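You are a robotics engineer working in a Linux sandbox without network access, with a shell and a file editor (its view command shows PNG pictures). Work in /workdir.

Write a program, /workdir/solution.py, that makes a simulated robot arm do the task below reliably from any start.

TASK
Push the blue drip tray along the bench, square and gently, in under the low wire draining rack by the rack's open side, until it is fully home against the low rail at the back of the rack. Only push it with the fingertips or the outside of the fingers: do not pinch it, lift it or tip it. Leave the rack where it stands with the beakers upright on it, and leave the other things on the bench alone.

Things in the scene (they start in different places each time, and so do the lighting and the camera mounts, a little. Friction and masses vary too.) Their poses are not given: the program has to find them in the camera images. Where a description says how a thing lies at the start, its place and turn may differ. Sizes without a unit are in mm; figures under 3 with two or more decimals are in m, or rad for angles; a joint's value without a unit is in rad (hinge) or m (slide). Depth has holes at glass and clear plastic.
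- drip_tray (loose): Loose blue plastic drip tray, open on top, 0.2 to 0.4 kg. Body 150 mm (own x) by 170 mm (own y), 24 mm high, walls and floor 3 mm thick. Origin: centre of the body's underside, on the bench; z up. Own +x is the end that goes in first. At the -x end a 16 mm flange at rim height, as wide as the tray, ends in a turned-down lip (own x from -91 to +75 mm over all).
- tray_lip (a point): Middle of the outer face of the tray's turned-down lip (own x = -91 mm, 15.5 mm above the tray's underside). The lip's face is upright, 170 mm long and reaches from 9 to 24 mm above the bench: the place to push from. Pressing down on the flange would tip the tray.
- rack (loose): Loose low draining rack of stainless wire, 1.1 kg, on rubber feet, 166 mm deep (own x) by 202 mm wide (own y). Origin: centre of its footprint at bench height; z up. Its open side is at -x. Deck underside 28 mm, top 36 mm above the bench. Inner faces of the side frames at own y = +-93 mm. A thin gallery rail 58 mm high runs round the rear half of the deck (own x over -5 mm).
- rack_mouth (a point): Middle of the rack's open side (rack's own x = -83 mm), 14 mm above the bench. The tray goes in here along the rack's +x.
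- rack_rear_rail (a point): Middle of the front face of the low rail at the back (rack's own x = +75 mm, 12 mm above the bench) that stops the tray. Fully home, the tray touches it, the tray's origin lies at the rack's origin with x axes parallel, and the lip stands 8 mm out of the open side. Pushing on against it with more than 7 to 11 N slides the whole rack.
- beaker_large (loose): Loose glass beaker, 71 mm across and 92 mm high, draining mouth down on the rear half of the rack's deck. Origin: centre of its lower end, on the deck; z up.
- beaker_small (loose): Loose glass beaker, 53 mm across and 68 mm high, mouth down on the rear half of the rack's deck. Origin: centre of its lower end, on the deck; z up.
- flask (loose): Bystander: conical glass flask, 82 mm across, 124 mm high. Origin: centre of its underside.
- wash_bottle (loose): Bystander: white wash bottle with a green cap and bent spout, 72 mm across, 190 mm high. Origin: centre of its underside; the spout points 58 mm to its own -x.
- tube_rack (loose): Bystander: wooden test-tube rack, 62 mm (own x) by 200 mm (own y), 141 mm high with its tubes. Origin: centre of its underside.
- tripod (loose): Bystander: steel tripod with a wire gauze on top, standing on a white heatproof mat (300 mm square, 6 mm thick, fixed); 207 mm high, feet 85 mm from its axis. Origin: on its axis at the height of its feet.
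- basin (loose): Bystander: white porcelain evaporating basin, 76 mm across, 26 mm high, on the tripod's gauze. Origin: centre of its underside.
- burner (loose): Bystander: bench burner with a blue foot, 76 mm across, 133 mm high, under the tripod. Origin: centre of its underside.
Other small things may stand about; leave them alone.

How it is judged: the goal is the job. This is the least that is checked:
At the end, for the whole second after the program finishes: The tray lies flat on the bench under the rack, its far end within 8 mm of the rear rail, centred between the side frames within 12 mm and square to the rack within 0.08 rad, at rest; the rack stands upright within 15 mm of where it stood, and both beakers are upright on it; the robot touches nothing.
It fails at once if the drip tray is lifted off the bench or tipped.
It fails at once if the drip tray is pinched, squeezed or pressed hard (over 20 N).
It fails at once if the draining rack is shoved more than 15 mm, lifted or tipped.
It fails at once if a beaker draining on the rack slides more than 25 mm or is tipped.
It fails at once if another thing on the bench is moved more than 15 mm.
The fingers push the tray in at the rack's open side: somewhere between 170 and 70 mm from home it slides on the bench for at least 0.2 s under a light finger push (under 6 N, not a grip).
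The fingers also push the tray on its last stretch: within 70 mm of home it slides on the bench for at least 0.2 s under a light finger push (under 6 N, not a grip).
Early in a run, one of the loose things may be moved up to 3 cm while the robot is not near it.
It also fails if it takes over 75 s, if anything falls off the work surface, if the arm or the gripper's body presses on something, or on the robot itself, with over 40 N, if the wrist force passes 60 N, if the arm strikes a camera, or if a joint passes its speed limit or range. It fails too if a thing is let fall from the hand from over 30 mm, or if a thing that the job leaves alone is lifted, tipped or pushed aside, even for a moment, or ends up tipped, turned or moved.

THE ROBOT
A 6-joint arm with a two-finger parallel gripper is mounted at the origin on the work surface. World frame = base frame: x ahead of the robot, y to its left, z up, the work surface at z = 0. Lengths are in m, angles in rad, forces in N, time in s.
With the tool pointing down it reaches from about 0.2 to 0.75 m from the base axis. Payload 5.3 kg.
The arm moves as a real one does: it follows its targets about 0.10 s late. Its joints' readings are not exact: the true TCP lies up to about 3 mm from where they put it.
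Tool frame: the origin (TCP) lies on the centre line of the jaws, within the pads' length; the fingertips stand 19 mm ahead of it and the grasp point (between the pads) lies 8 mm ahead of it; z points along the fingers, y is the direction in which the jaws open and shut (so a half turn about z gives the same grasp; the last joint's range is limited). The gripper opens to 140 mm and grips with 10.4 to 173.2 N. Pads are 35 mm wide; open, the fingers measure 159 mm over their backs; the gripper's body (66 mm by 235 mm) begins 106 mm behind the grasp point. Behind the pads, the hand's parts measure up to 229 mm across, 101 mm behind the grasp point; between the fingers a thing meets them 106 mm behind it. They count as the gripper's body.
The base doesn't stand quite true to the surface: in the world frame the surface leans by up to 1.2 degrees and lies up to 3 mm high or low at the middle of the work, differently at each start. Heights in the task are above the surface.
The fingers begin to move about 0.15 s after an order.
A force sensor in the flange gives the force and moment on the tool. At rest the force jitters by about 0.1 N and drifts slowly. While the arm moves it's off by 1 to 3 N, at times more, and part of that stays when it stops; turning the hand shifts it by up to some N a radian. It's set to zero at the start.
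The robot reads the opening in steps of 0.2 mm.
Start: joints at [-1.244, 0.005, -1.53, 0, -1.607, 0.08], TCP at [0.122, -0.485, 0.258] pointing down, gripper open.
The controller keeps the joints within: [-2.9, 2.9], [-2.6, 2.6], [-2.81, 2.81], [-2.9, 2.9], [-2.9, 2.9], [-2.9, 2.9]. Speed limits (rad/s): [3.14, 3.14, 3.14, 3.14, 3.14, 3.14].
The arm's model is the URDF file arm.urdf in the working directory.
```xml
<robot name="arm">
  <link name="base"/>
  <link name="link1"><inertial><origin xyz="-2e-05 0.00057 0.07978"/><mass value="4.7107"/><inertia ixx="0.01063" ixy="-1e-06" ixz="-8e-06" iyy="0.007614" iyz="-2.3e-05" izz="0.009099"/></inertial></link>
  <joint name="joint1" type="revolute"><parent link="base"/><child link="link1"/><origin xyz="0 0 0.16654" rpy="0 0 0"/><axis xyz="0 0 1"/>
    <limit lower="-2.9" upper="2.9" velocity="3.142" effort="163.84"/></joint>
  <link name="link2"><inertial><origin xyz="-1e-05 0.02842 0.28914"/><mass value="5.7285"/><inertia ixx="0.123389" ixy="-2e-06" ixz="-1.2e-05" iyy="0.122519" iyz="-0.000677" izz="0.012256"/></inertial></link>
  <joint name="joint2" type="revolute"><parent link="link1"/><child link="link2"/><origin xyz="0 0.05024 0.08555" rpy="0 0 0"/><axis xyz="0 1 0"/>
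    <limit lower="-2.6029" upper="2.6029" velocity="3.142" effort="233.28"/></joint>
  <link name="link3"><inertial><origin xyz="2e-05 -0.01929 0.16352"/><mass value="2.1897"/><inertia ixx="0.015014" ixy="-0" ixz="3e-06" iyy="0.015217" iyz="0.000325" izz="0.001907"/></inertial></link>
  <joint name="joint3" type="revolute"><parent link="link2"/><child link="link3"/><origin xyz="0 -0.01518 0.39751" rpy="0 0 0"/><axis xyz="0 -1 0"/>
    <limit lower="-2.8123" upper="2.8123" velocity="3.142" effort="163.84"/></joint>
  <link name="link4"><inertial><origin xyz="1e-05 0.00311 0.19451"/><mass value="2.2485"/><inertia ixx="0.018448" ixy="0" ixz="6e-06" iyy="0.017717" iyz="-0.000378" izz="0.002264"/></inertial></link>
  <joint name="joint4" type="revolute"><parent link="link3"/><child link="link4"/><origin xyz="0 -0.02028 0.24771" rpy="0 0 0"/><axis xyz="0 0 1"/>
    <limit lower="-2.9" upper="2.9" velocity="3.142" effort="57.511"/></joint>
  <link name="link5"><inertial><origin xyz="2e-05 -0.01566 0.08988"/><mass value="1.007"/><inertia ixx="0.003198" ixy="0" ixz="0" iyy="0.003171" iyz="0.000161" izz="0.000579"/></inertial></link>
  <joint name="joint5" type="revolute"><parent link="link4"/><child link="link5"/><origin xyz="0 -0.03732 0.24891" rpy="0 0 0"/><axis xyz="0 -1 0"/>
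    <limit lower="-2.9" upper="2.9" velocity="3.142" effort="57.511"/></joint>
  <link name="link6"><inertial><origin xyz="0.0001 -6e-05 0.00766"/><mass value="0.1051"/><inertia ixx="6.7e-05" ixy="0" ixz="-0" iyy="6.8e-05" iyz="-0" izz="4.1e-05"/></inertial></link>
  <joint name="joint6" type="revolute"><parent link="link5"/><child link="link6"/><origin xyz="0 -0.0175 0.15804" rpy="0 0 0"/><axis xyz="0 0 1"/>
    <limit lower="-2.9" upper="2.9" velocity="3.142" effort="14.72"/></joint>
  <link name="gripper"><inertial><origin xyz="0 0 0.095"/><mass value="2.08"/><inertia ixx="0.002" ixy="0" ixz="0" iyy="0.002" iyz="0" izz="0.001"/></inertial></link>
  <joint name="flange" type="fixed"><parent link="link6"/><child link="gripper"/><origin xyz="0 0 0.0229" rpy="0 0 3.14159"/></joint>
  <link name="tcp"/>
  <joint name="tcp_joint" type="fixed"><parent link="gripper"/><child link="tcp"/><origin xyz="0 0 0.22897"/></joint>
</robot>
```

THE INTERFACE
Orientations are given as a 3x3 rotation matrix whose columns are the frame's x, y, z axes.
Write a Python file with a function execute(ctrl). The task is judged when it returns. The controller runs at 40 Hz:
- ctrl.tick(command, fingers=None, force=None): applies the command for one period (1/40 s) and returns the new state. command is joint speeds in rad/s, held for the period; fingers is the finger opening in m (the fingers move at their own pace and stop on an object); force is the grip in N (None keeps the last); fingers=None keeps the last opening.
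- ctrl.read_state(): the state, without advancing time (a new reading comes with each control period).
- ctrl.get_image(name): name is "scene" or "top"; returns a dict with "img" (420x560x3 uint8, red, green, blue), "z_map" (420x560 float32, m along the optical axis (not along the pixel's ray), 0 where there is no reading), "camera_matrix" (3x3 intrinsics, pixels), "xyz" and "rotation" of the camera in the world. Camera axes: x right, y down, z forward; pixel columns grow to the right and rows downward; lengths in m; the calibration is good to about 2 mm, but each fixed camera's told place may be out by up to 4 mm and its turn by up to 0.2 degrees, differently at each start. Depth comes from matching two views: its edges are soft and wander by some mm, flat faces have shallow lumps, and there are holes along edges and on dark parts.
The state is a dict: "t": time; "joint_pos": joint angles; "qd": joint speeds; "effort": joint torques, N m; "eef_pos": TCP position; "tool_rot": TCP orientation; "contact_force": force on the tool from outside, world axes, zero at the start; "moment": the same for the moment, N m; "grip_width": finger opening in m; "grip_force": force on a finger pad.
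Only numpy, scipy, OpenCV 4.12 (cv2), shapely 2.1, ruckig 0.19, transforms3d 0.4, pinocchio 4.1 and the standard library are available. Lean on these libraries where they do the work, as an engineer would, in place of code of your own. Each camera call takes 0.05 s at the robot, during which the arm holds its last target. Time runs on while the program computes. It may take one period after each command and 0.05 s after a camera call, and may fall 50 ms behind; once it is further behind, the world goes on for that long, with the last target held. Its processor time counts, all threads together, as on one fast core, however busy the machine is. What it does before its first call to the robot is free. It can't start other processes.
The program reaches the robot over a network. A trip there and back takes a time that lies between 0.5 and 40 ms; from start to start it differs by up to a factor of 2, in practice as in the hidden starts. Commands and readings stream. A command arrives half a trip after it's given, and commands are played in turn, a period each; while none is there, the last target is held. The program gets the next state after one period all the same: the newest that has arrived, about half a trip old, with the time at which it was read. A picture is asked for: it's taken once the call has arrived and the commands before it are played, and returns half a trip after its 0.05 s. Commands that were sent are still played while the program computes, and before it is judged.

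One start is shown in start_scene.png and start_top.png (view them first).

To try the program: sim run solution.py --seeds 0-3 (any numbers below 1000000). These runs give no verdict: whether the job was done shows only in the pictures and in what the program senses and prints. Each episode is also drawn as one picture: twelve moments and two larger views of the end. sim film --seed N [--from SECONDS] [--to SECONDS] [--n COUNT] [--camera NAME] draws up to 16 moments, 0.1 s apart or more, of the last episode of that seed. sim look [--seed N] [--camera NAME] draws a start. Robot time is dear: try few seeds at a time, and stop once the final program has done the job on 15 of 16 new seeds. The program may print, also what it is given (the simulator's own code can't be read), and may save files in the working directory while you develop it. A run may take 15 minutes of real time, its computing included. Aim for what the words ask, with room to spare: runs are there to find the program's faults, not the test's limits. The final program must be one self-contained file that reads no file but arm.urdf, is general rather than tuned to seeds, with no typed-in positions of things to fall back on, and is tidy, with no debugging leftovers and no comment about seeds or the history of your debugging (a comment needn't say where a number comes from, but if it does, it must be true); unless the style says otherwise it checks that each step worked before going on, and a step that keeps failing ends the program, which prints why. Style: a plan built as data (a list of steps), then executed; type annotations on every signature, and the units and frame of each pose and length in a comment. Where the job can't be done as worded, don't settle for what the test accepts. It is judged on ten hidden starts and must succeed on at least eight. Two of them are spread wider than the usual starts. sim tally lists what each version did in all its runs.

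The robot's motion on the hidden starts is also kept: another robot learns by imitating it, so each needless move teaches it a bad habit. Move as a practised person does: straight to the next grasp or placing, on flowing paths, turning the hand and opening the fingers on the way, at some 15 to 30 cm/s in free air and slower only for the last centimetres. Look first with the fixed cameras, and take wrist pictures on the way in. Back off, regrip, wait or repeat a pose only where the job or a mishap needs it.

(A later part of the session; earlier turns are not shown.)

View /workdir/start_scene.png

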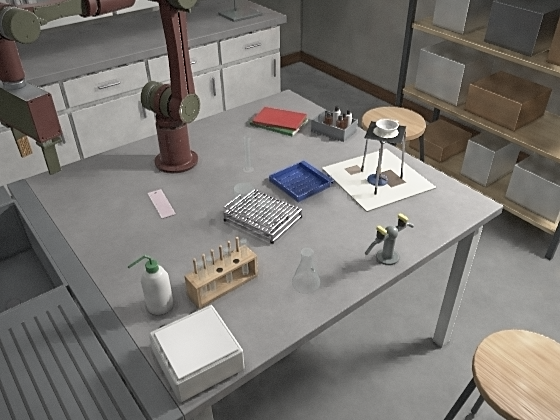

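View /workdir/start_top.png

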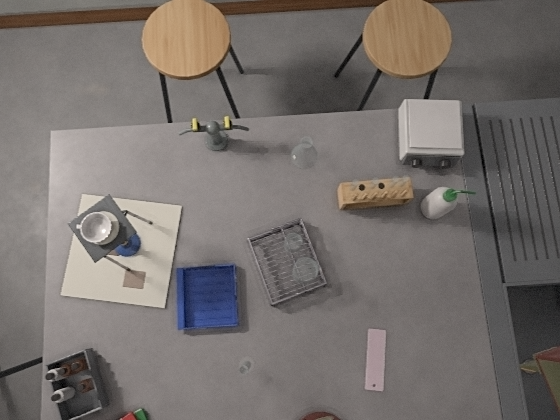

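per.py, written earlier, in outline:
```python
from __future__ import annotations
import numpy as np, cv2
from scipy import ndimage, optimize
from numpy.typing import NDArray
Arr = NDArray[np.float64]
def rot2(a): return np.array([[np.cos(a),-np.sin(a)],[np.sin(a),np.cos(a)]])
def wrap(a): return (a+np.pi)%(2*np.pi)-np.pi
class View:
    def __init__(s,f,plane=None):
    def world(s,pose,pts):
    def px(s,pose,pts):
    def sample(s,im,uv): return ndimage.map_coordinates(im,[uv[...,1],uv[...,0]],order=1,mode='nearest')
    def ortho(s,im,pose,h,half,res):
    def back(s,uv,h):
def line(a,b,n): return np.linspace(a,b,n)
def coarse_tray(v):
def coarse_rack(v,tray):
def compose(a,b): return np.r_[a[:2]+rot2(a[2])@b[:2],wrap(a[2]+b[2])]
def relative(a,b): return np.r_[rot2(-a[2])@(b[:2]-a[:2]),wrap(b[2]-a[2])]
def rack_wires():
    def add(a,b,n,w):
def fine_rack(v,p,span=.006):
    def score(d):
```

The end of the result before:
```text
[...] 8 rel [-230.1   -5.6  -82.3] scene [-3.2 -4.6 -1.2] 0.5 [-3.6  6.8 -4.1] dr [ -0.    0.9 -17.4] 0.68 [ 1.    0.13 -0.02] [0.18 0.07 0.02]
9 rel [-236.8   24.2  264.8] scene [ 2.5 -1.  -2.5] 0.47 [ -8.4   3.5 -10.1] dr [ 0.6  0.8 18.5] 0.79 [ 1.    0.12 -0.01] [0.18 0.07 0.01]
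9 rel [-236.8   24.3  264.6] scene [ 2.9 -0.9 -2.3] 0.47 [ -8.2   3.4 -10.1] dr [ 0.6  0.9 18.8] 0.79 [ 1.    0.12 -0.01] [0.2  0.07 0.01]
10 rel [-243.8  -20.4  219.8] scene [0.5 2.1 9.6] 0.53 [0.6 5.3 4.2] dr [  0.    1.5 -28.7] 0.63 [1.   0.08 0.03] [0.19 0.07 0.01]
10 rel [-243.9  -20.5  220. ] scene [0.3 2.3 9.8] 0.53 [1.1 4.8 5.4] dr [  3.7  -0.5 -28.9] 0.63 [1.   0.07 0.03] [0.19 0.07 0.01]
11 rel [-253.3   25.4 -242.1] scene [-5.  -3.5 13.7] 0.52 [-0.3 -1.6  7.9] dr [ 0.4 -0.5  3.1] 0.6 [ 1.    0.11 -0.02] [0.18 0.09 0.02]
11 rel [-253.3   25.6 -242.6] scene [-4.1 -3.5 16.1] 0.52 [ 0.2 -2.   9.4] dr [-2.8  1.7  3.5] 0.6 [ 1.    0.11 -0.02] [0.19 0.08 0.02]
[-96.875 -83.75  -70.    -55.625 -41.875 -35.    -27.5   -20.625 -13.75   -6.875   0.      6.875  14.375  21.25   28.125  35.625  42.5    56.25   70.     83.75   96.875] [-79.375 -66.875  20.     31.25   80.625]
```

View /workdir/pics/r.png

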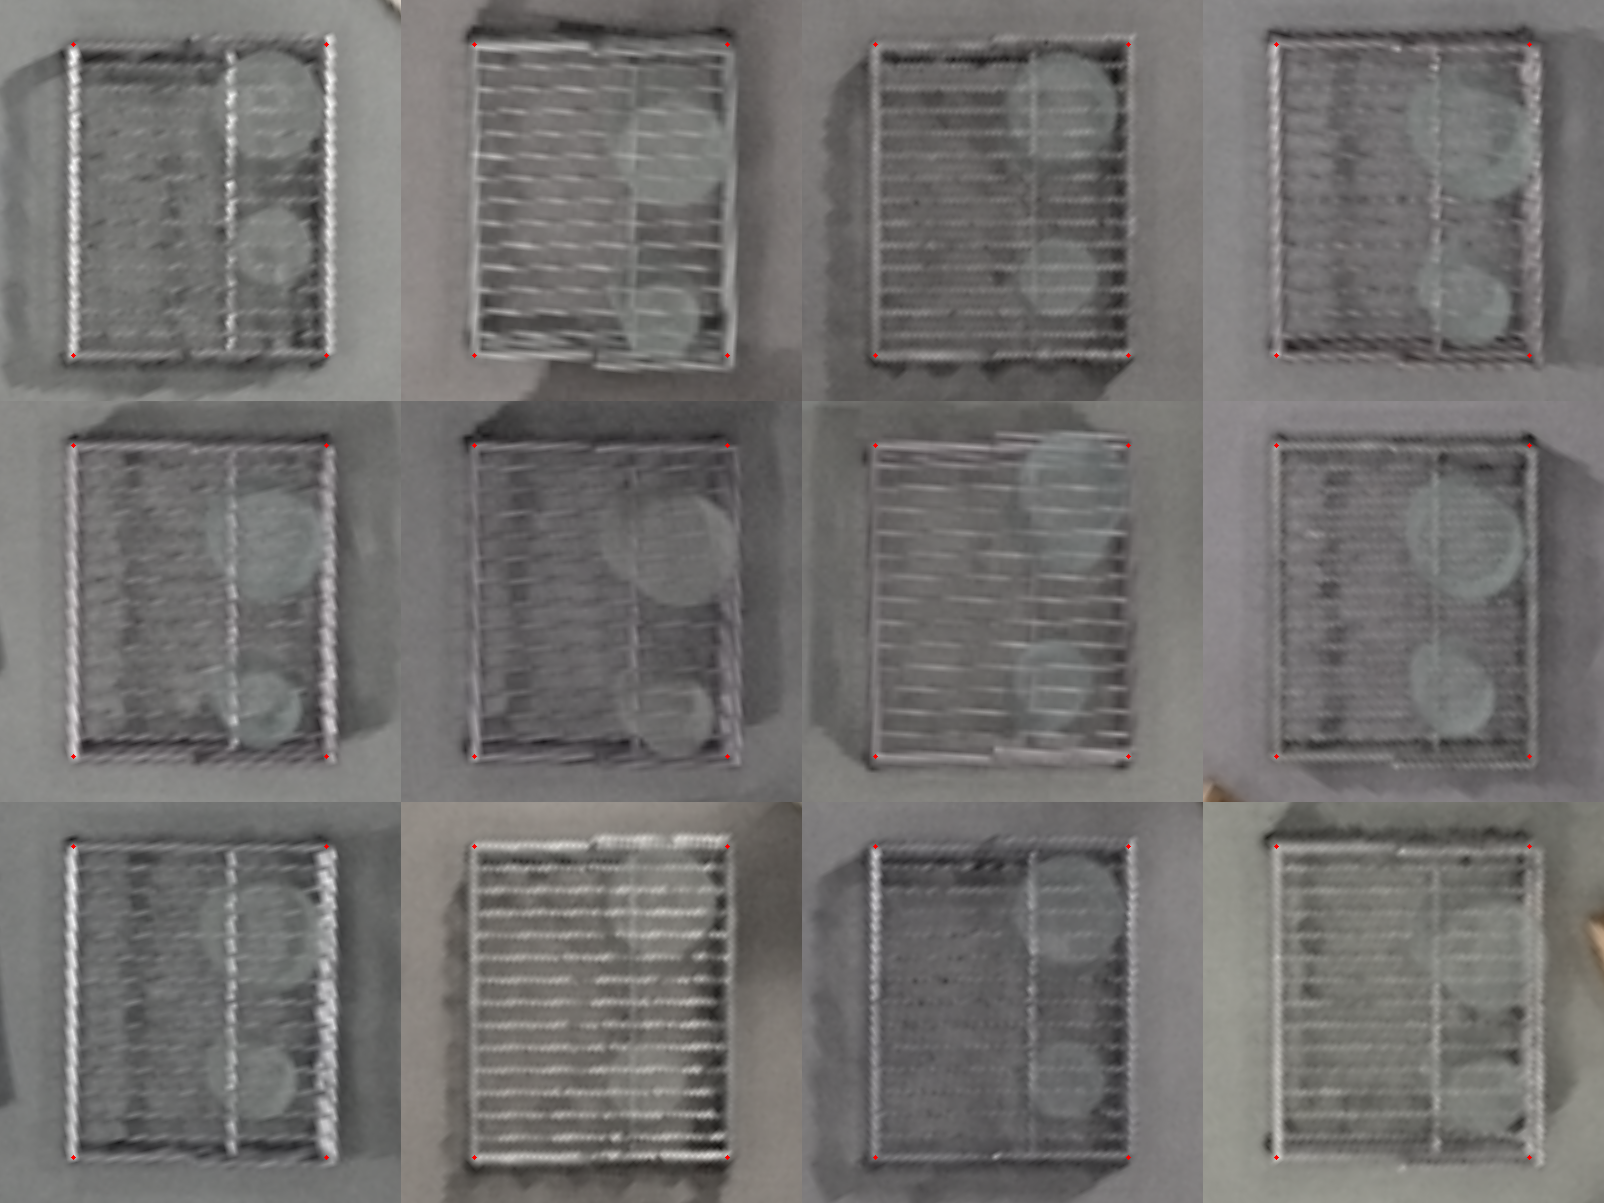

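```bash
cd /workdir; cat > exp.py <<'E'
import sys; sys.path.insert(0,'/workdir')
from per import *
import pinocchio as pin, pickle, hashlib
M=pin.buildModelFromUrdf('arm.urdf');D=M.createData();F=M.getFrameId('tcp')
def execute(ctrl):
    s=ctrl.read_state();f=ctrl.get_image('top');v=View(f)
    t=fine_tray(v,coarse_tray(v)[0])[0];r=fine_rack(v,coarse_rack(v,t)[0])[0]
    q=s['joint_pos'].copy();log=[];ims=[]
    pl=v.plane.copy();pl[2]-=.75*(pl@[.55,0,1])
    n=np.array([-pl[0],-pl[1],1]);n/=np.linalg.norm(n)
    def go(p):
        nonlocal q
        x=np.array([np.cos(p[3]),np.sin(p[3]),0]);x-=n*(x@n);x/=np.linalg.norm(x)
        T=pin.SE3(np.c_[x,np.cross(-n,x),-n],np.r_[p[:2],pl@[p[0],p[1],1]]+n*(p[2]+.019))
        q2=q.copy()
        for _ in range(3):
            pin.framesForwardKinematics(M,D,q2);J=pin.computeFrameJacobian(M,D,q2,F)
            q2+=np.linalg.solve(J,pin.log6(D.oMf[F].actInv(T)).vector)
        s=ctrl.tick(np.clip((q2-q)*40,-2.5,2.5),fingers=.12);q=q+np.clip((q2-q),-2.5/40,2.5/40);log.append((p,T.translation.copy(),s))
    cur=np.r_[s['eef_pos'][:2],s['eef_pos'][2]-.019-pl@[*s['eef_pos'][:2],1],np.arctan2(s['tool_rot'][1,0],s['tool_rot'][0,0])]
    flip=np.pi*round((cur[3]-t[2])/np.pi)
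    def hand(tp,back,h):
        p=compose(tp,np.array([-.1085-back,0,0]));return np.r_[p[:2],h,t[2]+wrap(p[2]-t[2])+flip]
    def mv(b,T,ease=True):
        nonlocal cur
        for u in np.linspace(0,1,int(T*40)+1)[1:]: go(cur+(b-cur)*((3*u*u-2*u**3) if ease else u))
        cur=b
    def snap(): ims.append((len(log),ctrl.get_image('top'),ctrl.get_image('scene'),ctrl.read_state()))
    mv(hand(t,.02,.23),2.8);mv(hand(t,.02,.07),.9);snap();mv(hand(t,.02,.013),.6);mv(hand(t,-.008,.013),.8);mv(cur,.2);snap()
    rel=relative(r,t);print(rel)
    N=4
    for k in range(1,N+1):
        u=k/N;mv(hand(compose(r,np.array([rel[0]+.008+(-.165-rel[0]-.008)*u,rel[1]*(1-u),rel[2]*(1-u)])),0,.013),.4,False)
        if k%2==0: mv(cur,.25);snap()
    mv(hand(compose(r,np.array([-.08,0,0])),0,.013),1.2,False);snap()
    mv(hand(compose(r,np.array([-.015,0,0])),0,.013),1.0,False)
    g=hand(compose(r,np.array([.008,0,0])),0,.013);a=cur;d=np.array([np.cos(r[2]),np.sin(r[2]),0]);F0=log[-1][2]['contact_force']@d
    for u in np.linspace(0,1,80):
        cur=a+(g-a)*u;go(cur)
        if F0-log[-1][2]['contact_force']@d>3.5:break
    mv(cur,.3);snap();mv(hand(compose(r,np.array([-.03,0,0])),0,.03),.5);mv(cur+[0,0,.08,0],.6);snap()
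    pickle.dump(dict(log=log,ims=ims,t=t,r=r,f=f),open('data/e_%s.pkl'%hashlib.md5(f['xyz'].tobytes()).hexdigest()[:6],'wb'))
E
sim run exp.py --seeds 7,9; ls data pics
```

```text
seed 7: ran (14.91 s, 0.12 s of it while the program computed)
  peaks (forces smoothed over 0.04 s; joint_speed as a share of its limit): {'wrist_N': 7.62, 'joint_speed': 0.51}
  printed:
    [-0.25052656  0.02171918  0.20429191]
seed 9: stopped at 4.85 s: the force at the wrist passed 60 N (4.85 s, 0.11 s of it while the program computed)
  peaks (forces smoothed over 0.04 s; joint_speed as a share of its limit): {'wrist_N': 60.45, 'joint_speed': 0.25}
seed 7 drawn, picture: /workdir/pics/film_14_7.png
seed 9 drawn, picture: /workdir/pics/film_14_9.png
2 run
data:
e_22e093.pkl
s0.pkl
s1.pkl
s10.pkl
s11.pkl
s2.pkl
s3.pkl
s4.pkl
s5.pkl
s6.pkl
s7.pkl
s8.pkl
s9.pkl

pics:
all_scene.png
all_top.png
film_14_7.png
film_14_9.png
look_1.png
look_2.png
look_3.png
look_4.png
look_5.png
look_6.png
o0.png
o1.png
o2.png
o3.png
r.png
zs.png
zt.png
```

View /workdir/pics/film_14_9.png

View /workdir/pics/film_14_7.png

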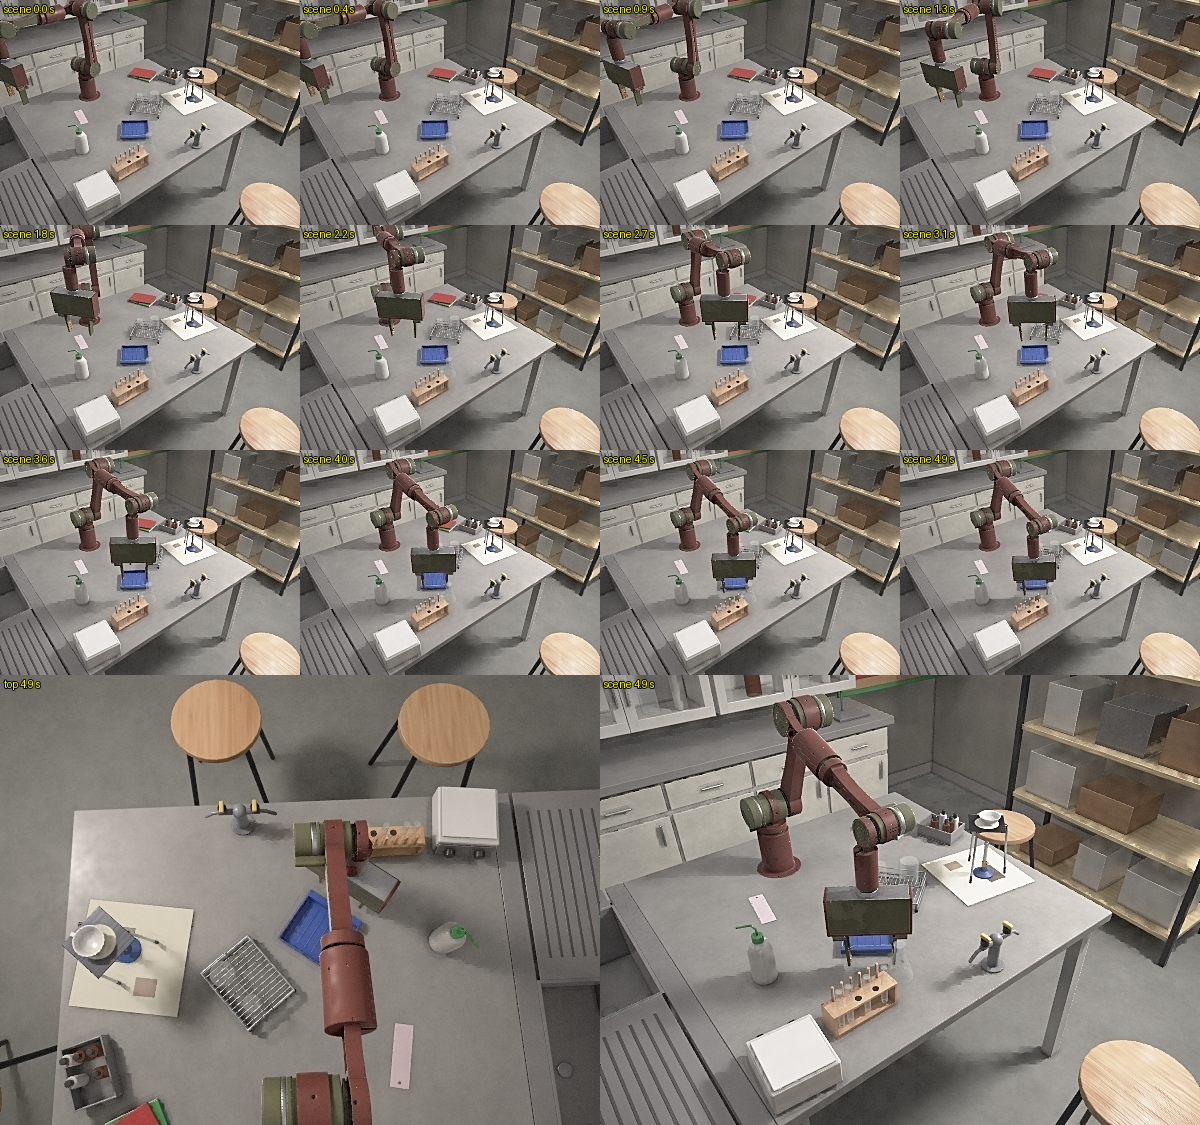

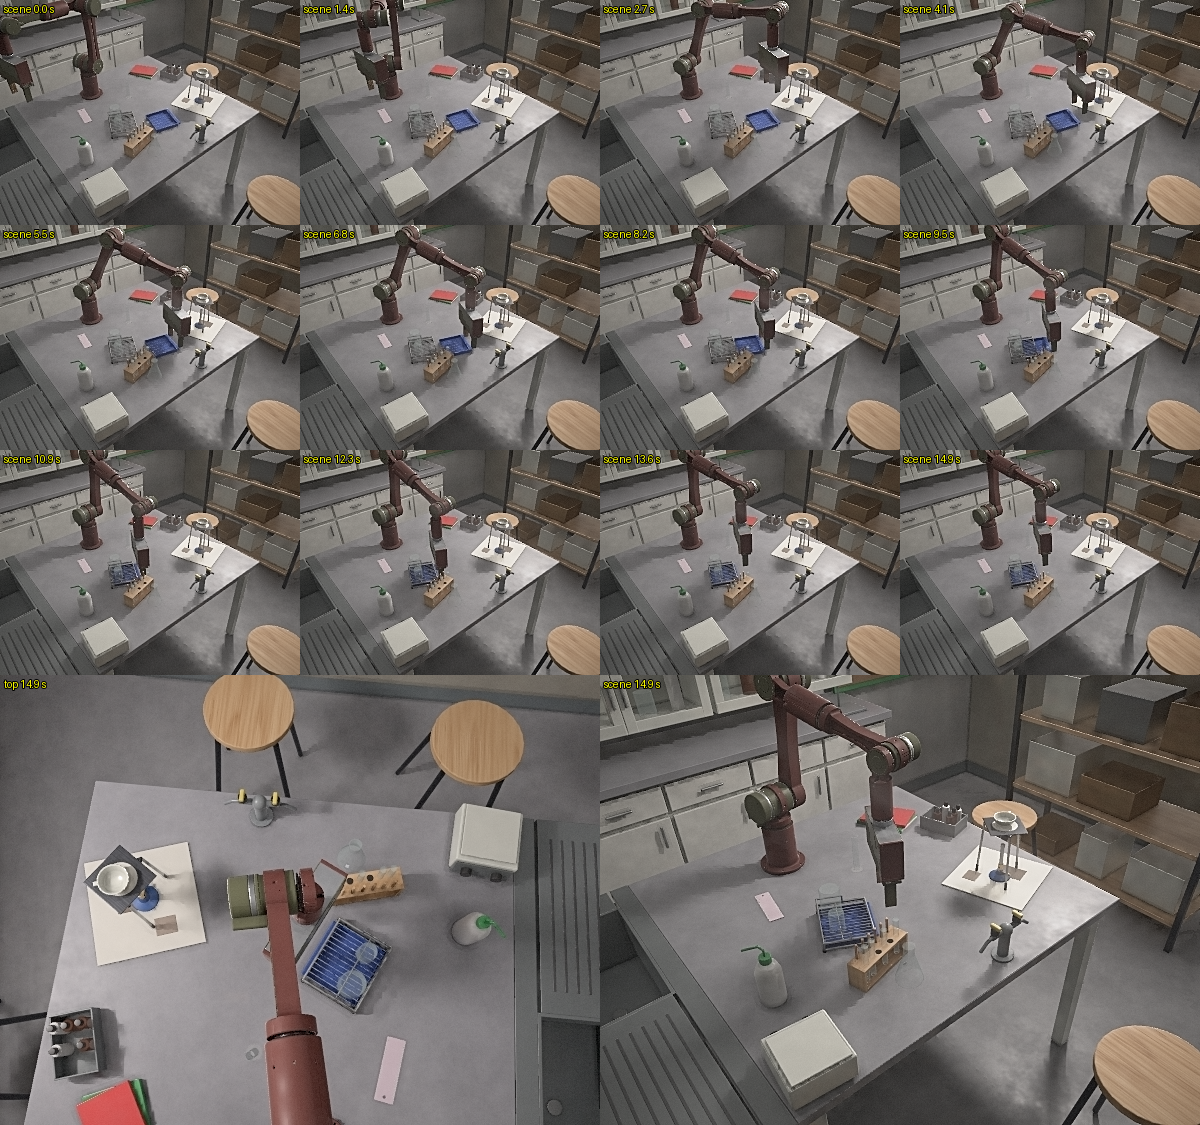

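```bash
cd /workdir; sim film --seed 9 --camera top --from 0 --to 4.8 --n 12; cat > a.py <<'E'
import pickle,numpy as np,cv2
from per import *
np.set_printoptions(suppress=True,linewidth=200,precision=2)
e=pickle.load(open('data/e_22e093.pkl','rb'));r=e['r'];R=rot2(-r[2])
snaps=[i[0] for i in e['ims']]
for k,(p,T,s) in enumerate(e['log']):
    if k in snaps: print('snap')
    if k%4==0 or k>400 and k<480: print(k,round(s['t'],3),'cmd',R@(T[:2]-r[:2])*1e3,round(p[2]*1e3),'err',np.r_[R@(s['eef_pos']-T)[:2],(s['eef_pos']-T)[2]]*1e3,'F',np.r_[R@s['contact_force'][:2],s['contact_force'][2]],round(s['moment'][2],3))
im=[np.hstack([i[1]['img'][100:360,100:420],i[2]['img'][80:340,150:400]])[...,::-1] for i in e['ims']]
im+=[im[0]*0]*(9-len(im))
cv2.imwrite('pics/e.png',np.vstack([np.hstack(im[i:i+3]) for i in(0,3,6)]))
E
python3 a.py
```

```text
picture: /workdir/pics/part_0_9.png
0 0.217 cmd [ 557.34 -115.43] 252 err [-5.27  1.15  0.06] F [-0.32 -0.03 -0.22] -0.0
4 0.317 cmd [ 552.17 -114.82] 252 err [ 3.59 -0.4   0.69] F [ 3.26 -0.37  0.55] 0.023
8 0.417 cmd [ 540.53 -113.44] 251 err [13.5 -1.5  0.6] F [ 1.61 -1.24 -2.03] 0.03
12 0.517 cmd [ 522.92 -111.36] 251 err [22.83 -2.09  0.63] F [ 1.95 -0.29  0.3 ] 0.013
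16 0.617 cmd [ 499.85 -108.62] 251 err [29.02 -2.89  0.38] F [ 1.1 -0.6 -1.7] -0.001
20 0.717 cmd [ 471.84 -105.3 ] 250 err [34.82 -3.37  0.49] F [ 1.74 -1.67 -0.16] -0.017
24 0.817 cmd [ 439.38 -101.46] 249 err [39.96 -3.7   0.67] F [0.75 0.65 0.38] 0.003
28 0.917 cmd [402.98 -97.15] 248 err [44.48 -3.89  0.88] F [ 1.97  0.5  -0.85] -0.002
32 1.017 cmd [363.16 -92.43] 247 err [48.37 -3.98  1.08] F [ 3.23 -0.95  0.6 ] -0.006
36 1.117 cmd [320.42 -87.37] 246 err [51.67 -3.99  1.26] F [ 0.88  1.28 -1.94] 0.017
40 1.217 cmd [275.26 -82.02] 245 err [54.36 -3.91  1.44] F [ 0.05  2.81 -1.4 ] -0.001
44 1.317 cmd [228.2  -76.44] 244 err [56.45 -3.78  1.57] F [1.96 0.74 1.13] 0.001
48 1.417 cmd [179.75 -70.7 ] 243 err [57.92 -3.62  1.69] F [ 2.62  1.14 -2.47] 0.001
52 1.517 cmd [130.41 -64.86] 242 err [58.69 -4.73  1.78] F [-0.09  1.7   1.9 ] -0.0
56 1.617 cmd [ 80.68 -58.97] 241 err [59.7  -9.69  0.57] F [ 1.78 -2.82  0.13] -0.002
60 1.717 cmd [ 31.09 -53.09] 239 err [ 60.12 -10.59   0.44] F [1.96 0.64 1.58] 0.005
64 1.817 cmd [-17.88 -47.29] 238 err [ 59.63 -10.49   0.69] F [2.76 1.61 2.39] -0.001
68 1.917 cmd [-65.7  -41.63] 237 err [ 58.47 -10.4    0.89] F [-0.44  1.67 -3.62] -0.006
72 2.017 cmd [-111.87  -36.16] 236 err [ 56.68 -10.28   1.07] F [-0.6   3.51  0.1 ] -0.02
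76 2.117 cmd [-155.88  -30.95] 235 err [ 54.26 -10.12   1.23] F [ 1.76  2.64 -0.96] -0.012
80 2.217 cmd [-197.22  -26.05] 234 err [51.24 -9.88  1.37] F [ 1.85 -0.77 -1.26] -0.019
84 2.317 cmd [-235.4   -21.53] 233 err [46.73 -8.66  1.49] F [-0.51 -1.29 -0.94] -0.004
88 2.417 cmd [-269.89  -17.44] 232 err [40.47 -6.44  1.66] F [-1.95  1.03  0.65] -0.025
92 2.517 cmd [-300.19  -13.85] 232 err [35.66 -5.85  1.76] F [-0.49  1.69 -0.57] -0.005
96 2.617 cmd [-325.79  -10.82] 231 err [30.57 -4.98  1.85] F [0.73 1.92 0.51] -0.02
100 2.717 cmd [-346.19   -8.4 ] 231 err [24.62 -4.32  1.87] F [ 0.72  2.53 -0.15] -0.003
104 2.817 cmd [-360.88   -6.66] 230 err [18.12 -3.57  1.81] F [ 0.22  1.57 -1.14] -0.013
108 2.917 cmd [-369.35   -5.66] 230 err [11.04 -2.75  1.72] F [ 0.55 -0.24 -0.57] -0.006
112 3.017 cmd [-371.32   -5.43] 230 err [ 3.63 -1.87  1.95] F [0.3  0.69 0.13] 0.002
116 3.117 cmd [-371.48   -5.39] 222 err [ 1.   -0.92  9.34] F [0.54 2.12 0.67] -0.01
120 3.217 cmd [-371.82   -5.32] 205 err [ 1.6  -0.68 21.89] F [1.93 1.36 3.96] -0.0
124 3.317 cmd [-372.28   -5.22] 182 err [ 0.86 -0.11 27.47] F [1.55 0.96 1.48] 0.011
128 3.417 cmd [-372.8    -5.11] 157 err [ 0.93 -0.3  30.09] F [ 1.03 -0.32  1.79] -0.004
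132 3.517 cmd [-373.33   -5.  ] 130 err [ 0.96 -0.37 31.71] F [1.21 0.74 0.68] -0.002
136 3.617 cmd [-373.83   -4.89] 106 err [ 0.64 -0.2  32.11] F [ 0.91 -0.16 -0.11] 0.004
140 3.717 cmd [-374.23   -4.8 ] 86 err [ 0.46 -0.09 27.9 ] F [ 0.51  1.37 -0.7 ] -0.001
144 3.817 cmd [-374.49   -4.75] 73 err [ 0.38 -0.1  19.95] F [ 0.55  0.17 -1.17] -0.013
snap
148 4.067 cmd [-374.56   -4.73] 70 err [-0.46  0.    2.57] F [ 0.7   0.7  -0.71] -0.013
152 4.167 cmd [-374.68   -4.71] 64 err [-0.43  0.56  7.99] F [1.94 0.68 1.38] -0.016
156 4.267 cmd [-374.92   -4.66] 52 err [-0.51  0.75 14.38] F [0.96 1.11 1.03] -0.002
160 4.367 cmd [-375.2   -4.6] 38 err [-0.27  0.54 17.  ] F [0.37 1.85 0.98] -0.011
164 4.467 cmd [-375.47   -4.54] 25 err [ 0.04  0.3  15.87] F [ 0.27  1.67 -0.96] -0.016
168 4.567 cmd [-375.66   -4.5 ] 15 err [ 0.26  0.12 11.29] F [0.86 0.27 0.14] -0.013
172 4.667 cmd [-375.63   -4.47] 13 err [0.23 0.02 3.71] F [ 1.58  0.6  -1.74] 0.001
176 4.767 cmd [-373.91   -4.12] 13 err [-1.5  -0.33  0.14] F [ 0.89  0.38 -0.42] 0.002
180 4.867 cmd [-370.42   -3.39] 13 err [-4.3  -1.53 -1.27] F [0.78 0.66 0.49] -0.003
184 4.967 cmd [-365.81   -2.44] 13 err [-5.94 -3.88 -4.46] F [ 0.47  0.4  -0.29] -0.004
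188 5.067 cmd [-360.71   -1.38] 13 err [-6.34 -4.17 -4.85] F [ 0.73 -0.09 -0.6 ] 0.003
192 5.167 cmd [-355.78   -0.36] 13 err [-6.21 -3.08 -3.18] F [ 1.56  1.19 -0.99] -0.012
196 5.267 cmd [-351.65    0.5 ] 13 err [-5.25 -1.81 -1.49] F [ 1.08  1.2  -0.12] 0.188
200 5.367 cmd [-348.97    1.05] 13 err [-3.58 -0.71 -0.39] F [ 1.06  1.   -0.78] -0.01
204 5.467 cmd [-348.29    1.19] 13 err [-1.22  0.2   0.23] F [ 0.22  0.95 -0.74] -0.006
208 5.567 cmd [-348.29    1.19] 13 err [-0.13  0.65  0.54] F [ 0.25  0.24 -0.99] -0.02
snap
212 5.825 cmd [-347.13    1.09] 13 err [-1.23  0.81  0.66] F [ 0.35  0.09 -0.73] -0.038
216 5.925 cmd [-342.49    0.69] 13 err [-5.01  1.09  0.72] F [-0.78  0.91 -0.84] 0.04
220 6.025 cmd [-337.85    0.29] 13 err [-5.53  1.11  0.73] F [0.01 1.13 0.25] 0.045
224 6.125 cmd [-333.21   -0.11] 13 err [-5.33  1.15  0.75] F [ 0.37  0.96 -0.92] 0.038
228 6.225 cmd [-328.56   -0.4 ] 13 err [-5.21  1.09  0.74] F [ 0.31  0.4  -0.2 ] 0.027
232 6.325 cmd [-323.89   -0.39] 13 err [-5.18  0.8   0.74] F [ 0.39  0.9  -0.02] 0.043
236 6.425 cmd [-319.22   -0.37] 13 err [-5.17  0.78  0.74] F [ 0.04  1.03 -0.03] 0.033
240 6.525 cmd [-314.55   -0.35] 13 err [-5.16  0.81  0.74] F [ 0.24  0.98 -0.45] 0.032
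244 6.625 cmd [-311.05   -0.34] 13 err [-3.98  0.85  0.71] F [0.91 2.07 0.64] 0.035
248 6.725 cmd [-311.05   -0.34] 13 err [-0.29  0.88  0.66] F [ 1.57  0.83 -0.86] 0.026
252 6.825 cmd [-311.05   -0.34] 13 err [-0.06  0.56  0.66] F [ 1.38  0.93 -0.18] -0.006
snap
256 7.083 cmd [-307.5    -0.32] 13 err [-3.64  0.39  0.68] F [-0.19  2.2   0.29] 0.013
260 7.183 cmd [-302.76   -0.3 ] 13 err [-5.98  0.4   0.66] F [-0.01  1.57  0.67] 0.025
264 7.283 cmd [-298.02   -0.28] 13 err [-5.96  0.33  0.68] F [0.03 1.66 1.11] 0.039
268 7.383 cmd [-293.28   -0.25] 13 err [-5.72  0.36  0.67] F [-0.32  1.09  0.17] 0.045
272 7.483 cmd [-288.48   -0.23] 13 err [-5.62  0.43  0.67] F [ 0.41  1.33 -0.17] 0.043
276 7.583 cmd [-283.67   -0.2 ] 13 err [-5.57  0.48  0.67] F [0.51 1.09 0.38] 0.018
280 7.683 cmd [-278.86   -0.17] 13 err [-5.88  0.25  0.71] F [-0.55  0.99  0.08] 0.057
284 7.783 cmd [-274.05   -0.15] 13 err [-5.89  0.21  0.72] F [-0.05  1.88 -0.07] 0.039
288 7.883 cmd [-272.85   -0.14] 13 err [-2.33  0.25  0.64] F [1.09 0.98 0.94] 0.013
292 7.983 cmd [-272.85   -0.14] 13 err [-0.35  0.26  0.57] F [1.09 1.15 0.57] 0.022
snap
296 8.242 cmd [-271.08   -0.14] 13 err [-2.07  0.28  0.6 ] F [0.97 0.99 0.55] 0.038
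300 8.342 cmd [-264.     -0.14] 13 err [-7.86  0.3   0.67] F [-1.4   1.84  0.62] 0.022
304 8.442 cmd [-256.91   -0.14] 13 err [-8.65  0.14  0.62] F [-0.66  0.67  1.12] -0.016
308 8.542 cmd [-249.83   -0.14] 13 err [-8.39  0.18  0.61] F [0.28 0.01 0.9 ] -0.009
312 8.642 cmd [-242.75   -0.14] 13 err [-8.15  0.28  0.6 ] F [-0.05  1.11  0.44] -0.021
316 8.742 cmd [-235.66   -0.14] 13 err [-8.03  0.38  0.61] F [ 0.52  1.38 -0.33] 0.002
320 8.842 cmd [-228.58   -0.14] 13 err [-7.97  0.44  0.59] F [0.89 1.3  0.03] 0.003
324 8.942 cmd [-221.5    -0.14] 13 err [-7.92  0.5   0.6 ] F [0.97 0.63 0.36] 0.005
328 9.042 cmd [-214.41   -0.14] 13 err [-7.92  0.56  0.62] F [0.38 1.08 0.09] -0.006
332 9.142 cmd [-207.33   -0.14] 13 err [-8.08  0.46  0.63] F [ 0.23  2.27 -0.01] 0.001
336 9.242 cmd [-200.25   -0.14] 13 err [-8.34  0.31  0.67] F [ 0.63  1.27 -1.03] 0.002
340 9.342 cmd [-193.16   -0.14] 13 err [-8.28  0.34  0.67] F [ 0.76  1.67 -0.62] -0.004
snap
344 9.592 cmd [-186.23   -0.14] 13 err [-1.8   0.39  0.54] F [ 0.72  0.48 -0.75] -0.019
348 9.692 cmd [-179.73   -0.14] 13 err [-6.81  0.56  0.67] F [-0.88  0.86  0.08] 0.001
352 9.792 cmd [-173.23   -0.14] 13 err [-7.71  0.49  0.69] F [-0.11  0.84 -0.11] 0.007
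356 9.892 cmd [-166.73   -0.14] 13 err [-7.57  0.49  0.67] F [0.2  1.58 0.05] -0.005
360 9.992 cmd [-160.23   -0.14] 13 err [-7.77  0.32  0.68] F [-0.21  1.33  0.12] -0.007
364 10.092 cmd [-153.73   -0.14] 13 err [-7.72  0.31  0.68] F [ 0.64  1.   -0.24] -0.001
368 10.192 cmd [-147.23   -0.14] 13 err [-7.65  0.35  0.68] F [ 0.86  0.58 -0.18] -0.01
372 10.292 cmd [-140.73   -0.14] 13 err [-7.58  0.39  0.68] F [-0.12  0.35  0.61] -0.015
376 10.392 cmd [-134.23   -0.14] 13 err [-7.55  0.43  0.68] F [1.53 0.52 1.1 ] -0.007
380 10.492 cmd [-127.73   -0.14] 13 err [-7.48  0.46  0.65] F [0.56 1.25 0.52] -0.014
384 10.592 cmd [-122.85   -0.14] 13 err [-5.81  0.51  0.63] F [0.16 1.27 1.23] 0.008
388 10.692 cmd [-121.69   -0.14] 13 err [-1.8   0.48  0.55] F [1.46 0.28 0.73] -0.005
392 10.792 cmd [-120.52   -0.14] 13 err [-1.26  0.57  0.55] F [0.95 0.92 0.45] -0.022
396 10.892 cmd [-119.36   -0.14] 13 err [-1.75  0.45  0.55] F [0.29 0.89 0.46] 0.04
400 10.992 cmd [-118.19   -0.14] 13 err [-1.83  0.35  0.54] F [-0.17  1.41  0.71] 0.006
401 11.017 cmd [-117.9    -0.14] 13 err [-1.83  0.33  0.53] F [-0.43  1.2   0.54] -0.012
402 11.042 cmd [-117.61   -0.14] 13 err [-1.83  0.32  0.53] F [-0.23  0.77  0.55] 0.008
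403 11.067 cmd [-117.32   -0.14] 13 err [-1.84  0.31  0.54] F [-0.12  0.97  0.52] 0.008
404 11.092 cmd [-117.03   -0.14] 13 err [-1.83  0.32  0.54] F [0.23 1.26 0.37] 0.006
405 11.117 cmd [-116.74   -0.14] 13 err [-1.83  0.31  0.53] F [-0.1   0.82  0.35] 0.018
406 11.142 cmd [-116.45   -0.14] 13 err [-1.82  0.31  0.54] F [0.12 1.12 0.15] -0.021
407 11.167 cmd [-116.16   -0.14] 13 err [-1.81  0.31  0.53] F [0.44 0.79 0.95] 0.009
408 11.192 cmd [-115.86   -0.14] 13 err [-1.81  0.31  0.53] F [0.03 0.74 1.03] 0.005
409 11.217 cmd [-115.57   -0.14] 13 err [-1.79  0.3   0.52] F [0.78 0.78 0.87] 0.0
410 11.242 cmd [-115.28   -0.14] 13 err [-1.78  0.31  0.52] F [0.48 1.04 1.18] 0.012
411 11.267 cmd [-114.99   -0.14] 13 err [-1.79  0.31  0.54] F [0.58 0.95 1.37] 0.012
412 11.292 cmd [-114.7    -0.14] 13 err [-1.77  0.31  0.52] F [0.75 1.19 0.8 ] -0.0
413 11.317 cmd [-114.41   -0.14] 13 err [-1.76  0.31  0.52] F [0.64 1.48 1.11] -0.006
414 11.342 cmd [-114.12   -0.14] 13 err [-1.76  0.31  0.52] F [0.33 1.6  1.34] 0.015
415 11.367 cmd [-113.83   -0.14] 13 err [-1.75  0.32  0.53] F [0.33 1.14 0.73] 0.01
416 11.392 cmd [-113.54   -0.14] 13 err [-1.74  0.31  0.51] F [0.1  1.36 0.8 ] -0.004
417 11.417 cmd [-113.24   -0.14] 13 err [-1.74  0.32  0.52] F [0.59 1.31 0.79] -0.003
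418 11.442 cmd [-112.95   -0.14] 13 err [-1.72  0.34  0.53] F [0.81 1.38 0.96] 0.005
419 11.467 cmd [-112.66   -0.14] 13 err [-1.72  0.33  0.52] F [0.36 1.52 0.96] 0.005
420 11.492 cmd [-112.37   -0.14] 13 err [-1.71  0.34  0.52] F [0.15 1.5  1.17] -0.005
421 11.517 cmd [-112.08   -0.14] 13 err [-1.71  0.33  0.51] F [0.41 1.28 0.88] 0.002
422 11.542 cmd [-111.79   -0.14] 13 err [-1.7   0.34  0.52] F [0.55 1.25 1.06] 0.008
423 11.567 cmd [-111.5    -0.14] 13 err [-1.69  0.34  0.51] F [0.83 1.38 0.78] 0.001
424 11.592 cmd [-111.21   -0.14] 13 err [-1.69  0.35  0.52] F [0.78 1.55 1.19] -0.0
425 11.617 cmd [-110.92   -0.14] 13 err [-1.68  0.34  0.51] F [0.7  1.62 1.33] 0.002
426 11.642 cmd [-110.62   -0.14] 13 err [-1.67  0.34  0.51] F [0.15 1.4  1.76] -0.004
427 11.667 cmd [-110.33   -0.14] 13 err [-1.68  0.35  0.52] F [0.42 1.25 1.3 ] -0.007
428 11.692 cmd [-110.04   -0.14] 13 err [-1.67  0.35  0.52] F [0.4  1.08 1.58] 0.003
429 11.717 cmd [-109.75   -0.14] 13 err [-1.68  0.35  0.52] F [0.81 1.44 1.65] -0.004
430 11.742 cmd [-109.46   -0.14] 13 err [-1.66  0.35  0.51] F [0.98 1.19 1.29] -0.009
431 11.767 cmd [-109.17   -0.14] 13 err [-1.66  0.36  0.51] F [0.88 1.5  0.84] -0.005
432 11.792 cmd [-108.88   -0.14] 13 err [-1.65  0.35  0.5 ] F [0.53 1.41 0.72] 0.013
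433 11.817 cmd [-108.59   -0.14] 13 err [-1.65  0.34  0.49] F [0.53 1.18 1.17] -0.008
434 11.842 cmd [-108.3    -0.14] 13 err [-1.64  0.34  0.49] F [0.5  1.25 1.05] -0.005
435 11.867 cmd [-108.     -0.14] 13 err [-1.64  0.34  0.5 ] F [0.36 0.49 1.4 ] 0.021
436 11.892 cmd [-107.71   -0.14] 13 err [-1.8   0.36  0.52] F [-3.86 -1.    0.4 ] 0.065
437 11.917 cmd [-107.71   -0.14] 13 err [-1.71  0.37  0.52] F [-5.82 -0.96  0.28] 0.094
438 11.942 cmd [-107.71   -0.14] 13 err [-1.69  0.35  0.53] F [-5.86 -0.37  0.05] 0.117
439 11.967 cmd [-107.71   -0.14] 13 err [-1.67  0.31  0.52] F [-5.7  -0.04 -0.22] 0.194
440 11.992 cmd [-107.71   -0.14] 13 err [-1.66  0.29  0.54] F [-6.09  0.01 -0.25] 0.221
441 12.017 cmd [-107.71   -0.14] 13 err [-1.64  0.26  0.53] F [-6.01 -0.12 -0.44] 0.228
442 12.042 cmd [-107.71   -0.14] 13 err [-1.63  0.23  0.53] F [-6.13 -0.1  -0.63] 0.217
443 12.067 cmd [-107.71   -0.14] 13 err [-1.63  0.24  0.54] F [-5.75  0.06 -0.3 ] 0.203
444 12.092 cmd [-107.71   -0.14] 13 err [-1.63  0.22  0.54] F [-6.06  0.03 -0.22] 0.226
445 12.117 cmd [-107.71   -0.14] 13 err [-1.63  0.22  0.54] F [-6.06 -0.05 -0.29] 0.214
446 12.142 cmd [-107.71   -0.14] 13 err [-1.62  0.21  0.53] F [-6.07 -0.19 -0.45] 0.196
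447 12.167 cmd [-107.71   -0.14] 13 err [-1.62  0.23  0.54] F [-6.07  0.14 -0.25] 0.217
448 12.192 cmd [-107.71   -0.14] 13 err [-1.62  0.22  0.54] F [-6.    0.12 -0.14] 0.205
snap
449 12.367 cmd [-107.93   -0.14] 13 err [-1.41  0.22  0.42] F [-5.95 -0.15 -0.26] 0.193
450 12.392 cmd [-108.55   -0.14] 13 err [-0.79  0.22  0.04] F [-6.18 -0.08 -0.14] 0.187
451 12.417 cmd [-109.52   -0.14] 14 err [ 0.18  0.22 -0.53] F [-6.13  0.08 -0.22] 0.191
452 12.442 cmd [-110.81   -0.15] 15 err [ 1.47  0.23 -1.29] F [-6.08 -0.09 -0.43] 0.2
453 12.467 cmd [-112.37   -0.15] 16 err [ 3.03  0.23 -2.21] F [-5.98 -0.12 -0.59] 0.212
454 12.492 cmd [-114.15   -0.15] 17 err [ 4.8   0.25 -3.26] F [-6.2   0.05 -0.36] 0.19
455 12.517 cmd [-116.11   -0.16] 18 err [ 6.74  0.22 -4.42] F [-4.24  0.84 -0.48] 0.158
456 12.542 cmd [-118.2    -0.16] 19 err [ 8.64  0.1  -5.63] F [ 2.34  0.22 -2.81] 0.049
457 12.567 cmd [-120.38   -0.17] 20 err [10.05  0.26 -6.5 ] F [ 3.97  0.47 -2.63] -0.006
458 12.592 cmd [-122.61   -0.18] 22 err [10.97  0.57 -6.76] F [ 3.15  1.07 -3.33] -0.02
459 12.617 cmd [-124.84   -0.18] 23 err [11.52  0.82 -6.5 ] F [ 2.49  1.72 -2.38] -0.007
460 12.642 cmd [-127.02   -0.19] 24 err [11.72  1.08 -5.94] F [ 1.72  1.25 -0.7 ] 0.003
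461 12.667 cmd [-129.11   -0.19] 25 err [11.6   1.32 -5.3 ] F [ 1.63  0.58 -0.76] -0.016
462 12.692 cmd [-131.07   -0.2 ] 26 err [11.2   1.51 -4.65] F [1.82 0.24 0.38] -0.012
463 12.717 cmd [-132.85   -0.2 ] 27 err [10.58  1.64 -4.03] F [1.62 0.45 0.35] -0.005
464 12.742 cmd [-134.41   -0.2 ] 28 err [ 9.72  1.72 -3.37] F [1.37 1.69 0.02] 0.004
465 12.767 cmd [-135.7    -0.21] 29 err [ 8.67  1.73 -2.72] F [1.36 0.64 0.42] 0.003
466 12.792 cmd [-136.67   -0.21] 30 err [ 7.4   1.7  -2.01] F [1.7  0.75 0.63] -0.009
467 12.817 cmd [-137.29   -0.21] 30 err [ 5.97  1.63 -1.27] F [0.79 1.41 0.77] 0.003
468 12.842 cmd [-137.51   -0.21] 30 err [ 4.33  1.53 -0.46] F [0.33 0.5  0.91] 0.007
469 12.867 cmd [-137.5    -0.21] 30 err [ 2.74  1.4  -0.13] F [0.23 0.02 0.44] -0.003
470 12.892 cmd [-137.48   -0.22] 32 err [ 1.43  1.28 -0.74] F [0.69 0.45 1.16] -0.019
471 12.917 cmd [-137.44   -0.23] 33 err [ 0.47  1.15 -2.24] F [0.4  0.32 0.62] -0.001
472 12.942 cmd [-137.39   -0.24] 36 err [-0.17  0.94 -4.43] F [ 1.02  0.59 -0.27] -0.006
473 12.967 cmd [-137.33   -0.25] 39 err [-0.5   0.67 -7.04] F [ 0.81  0.69 -1.06] -0.002
474 12.992 cmd [-137.25   -0.27] 42 err [-0.64  0.35 -9.87] F [ 1.18  0.85 -0.61] -0.005
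475 13.017 cmd [-137.18   -0.28] 46 err [ -0.64  -0.01 -12.94] F [ 1.    1.57 -1.1 ] -0.008
476 13.042 cmd [-137.09   -0.3 ] 51 err [ -0.52  -0.42 -16.12] F [ 1.94  1.14 -1.38] -0.001
477 13.067 cmd [-137.     -0.32] 55 err [ -0.32  -0.89 -19.26] F [ 2.16  1.26 -2.4 ] -0.01
478 13.092 cmd [-136.9    -0.34] 60 err [ -0.08  -1.33 -21.91] F [ 2.06  0.57 -2.16] -0.009
479 13.117 cmd [-136.8    -0.36] 65 err [  0.05  -1.63 -23.91] F [ 2.37  0.2  -1.91] -0.013
480 13.142 cmd [-136.7    -0.38] 70 err [  0.05  -1.76 -25.28] F [ 2.32 -0.44 -1.9 ] 0.001
484 13.242 cmd [-136.31   -0.47] 89 err [ -0.54  -1.55 -26.41] F [ 1.01  0.7  -0.84] -0.008
488 13.342 cmd [-136.01   -0.53] 104 err [ -1.09  -1.32 -21.88] F [ 2.7   3.46 -0.14] -0.006
492 13.442 cmd [-135.89   -0.56] 110 err [ -1.37  -1.14 -12.03] F [2.1  2.   0.98] 0.014
```

View /workdir/pics/part_0_9.png

View /workdir/pics/e.png

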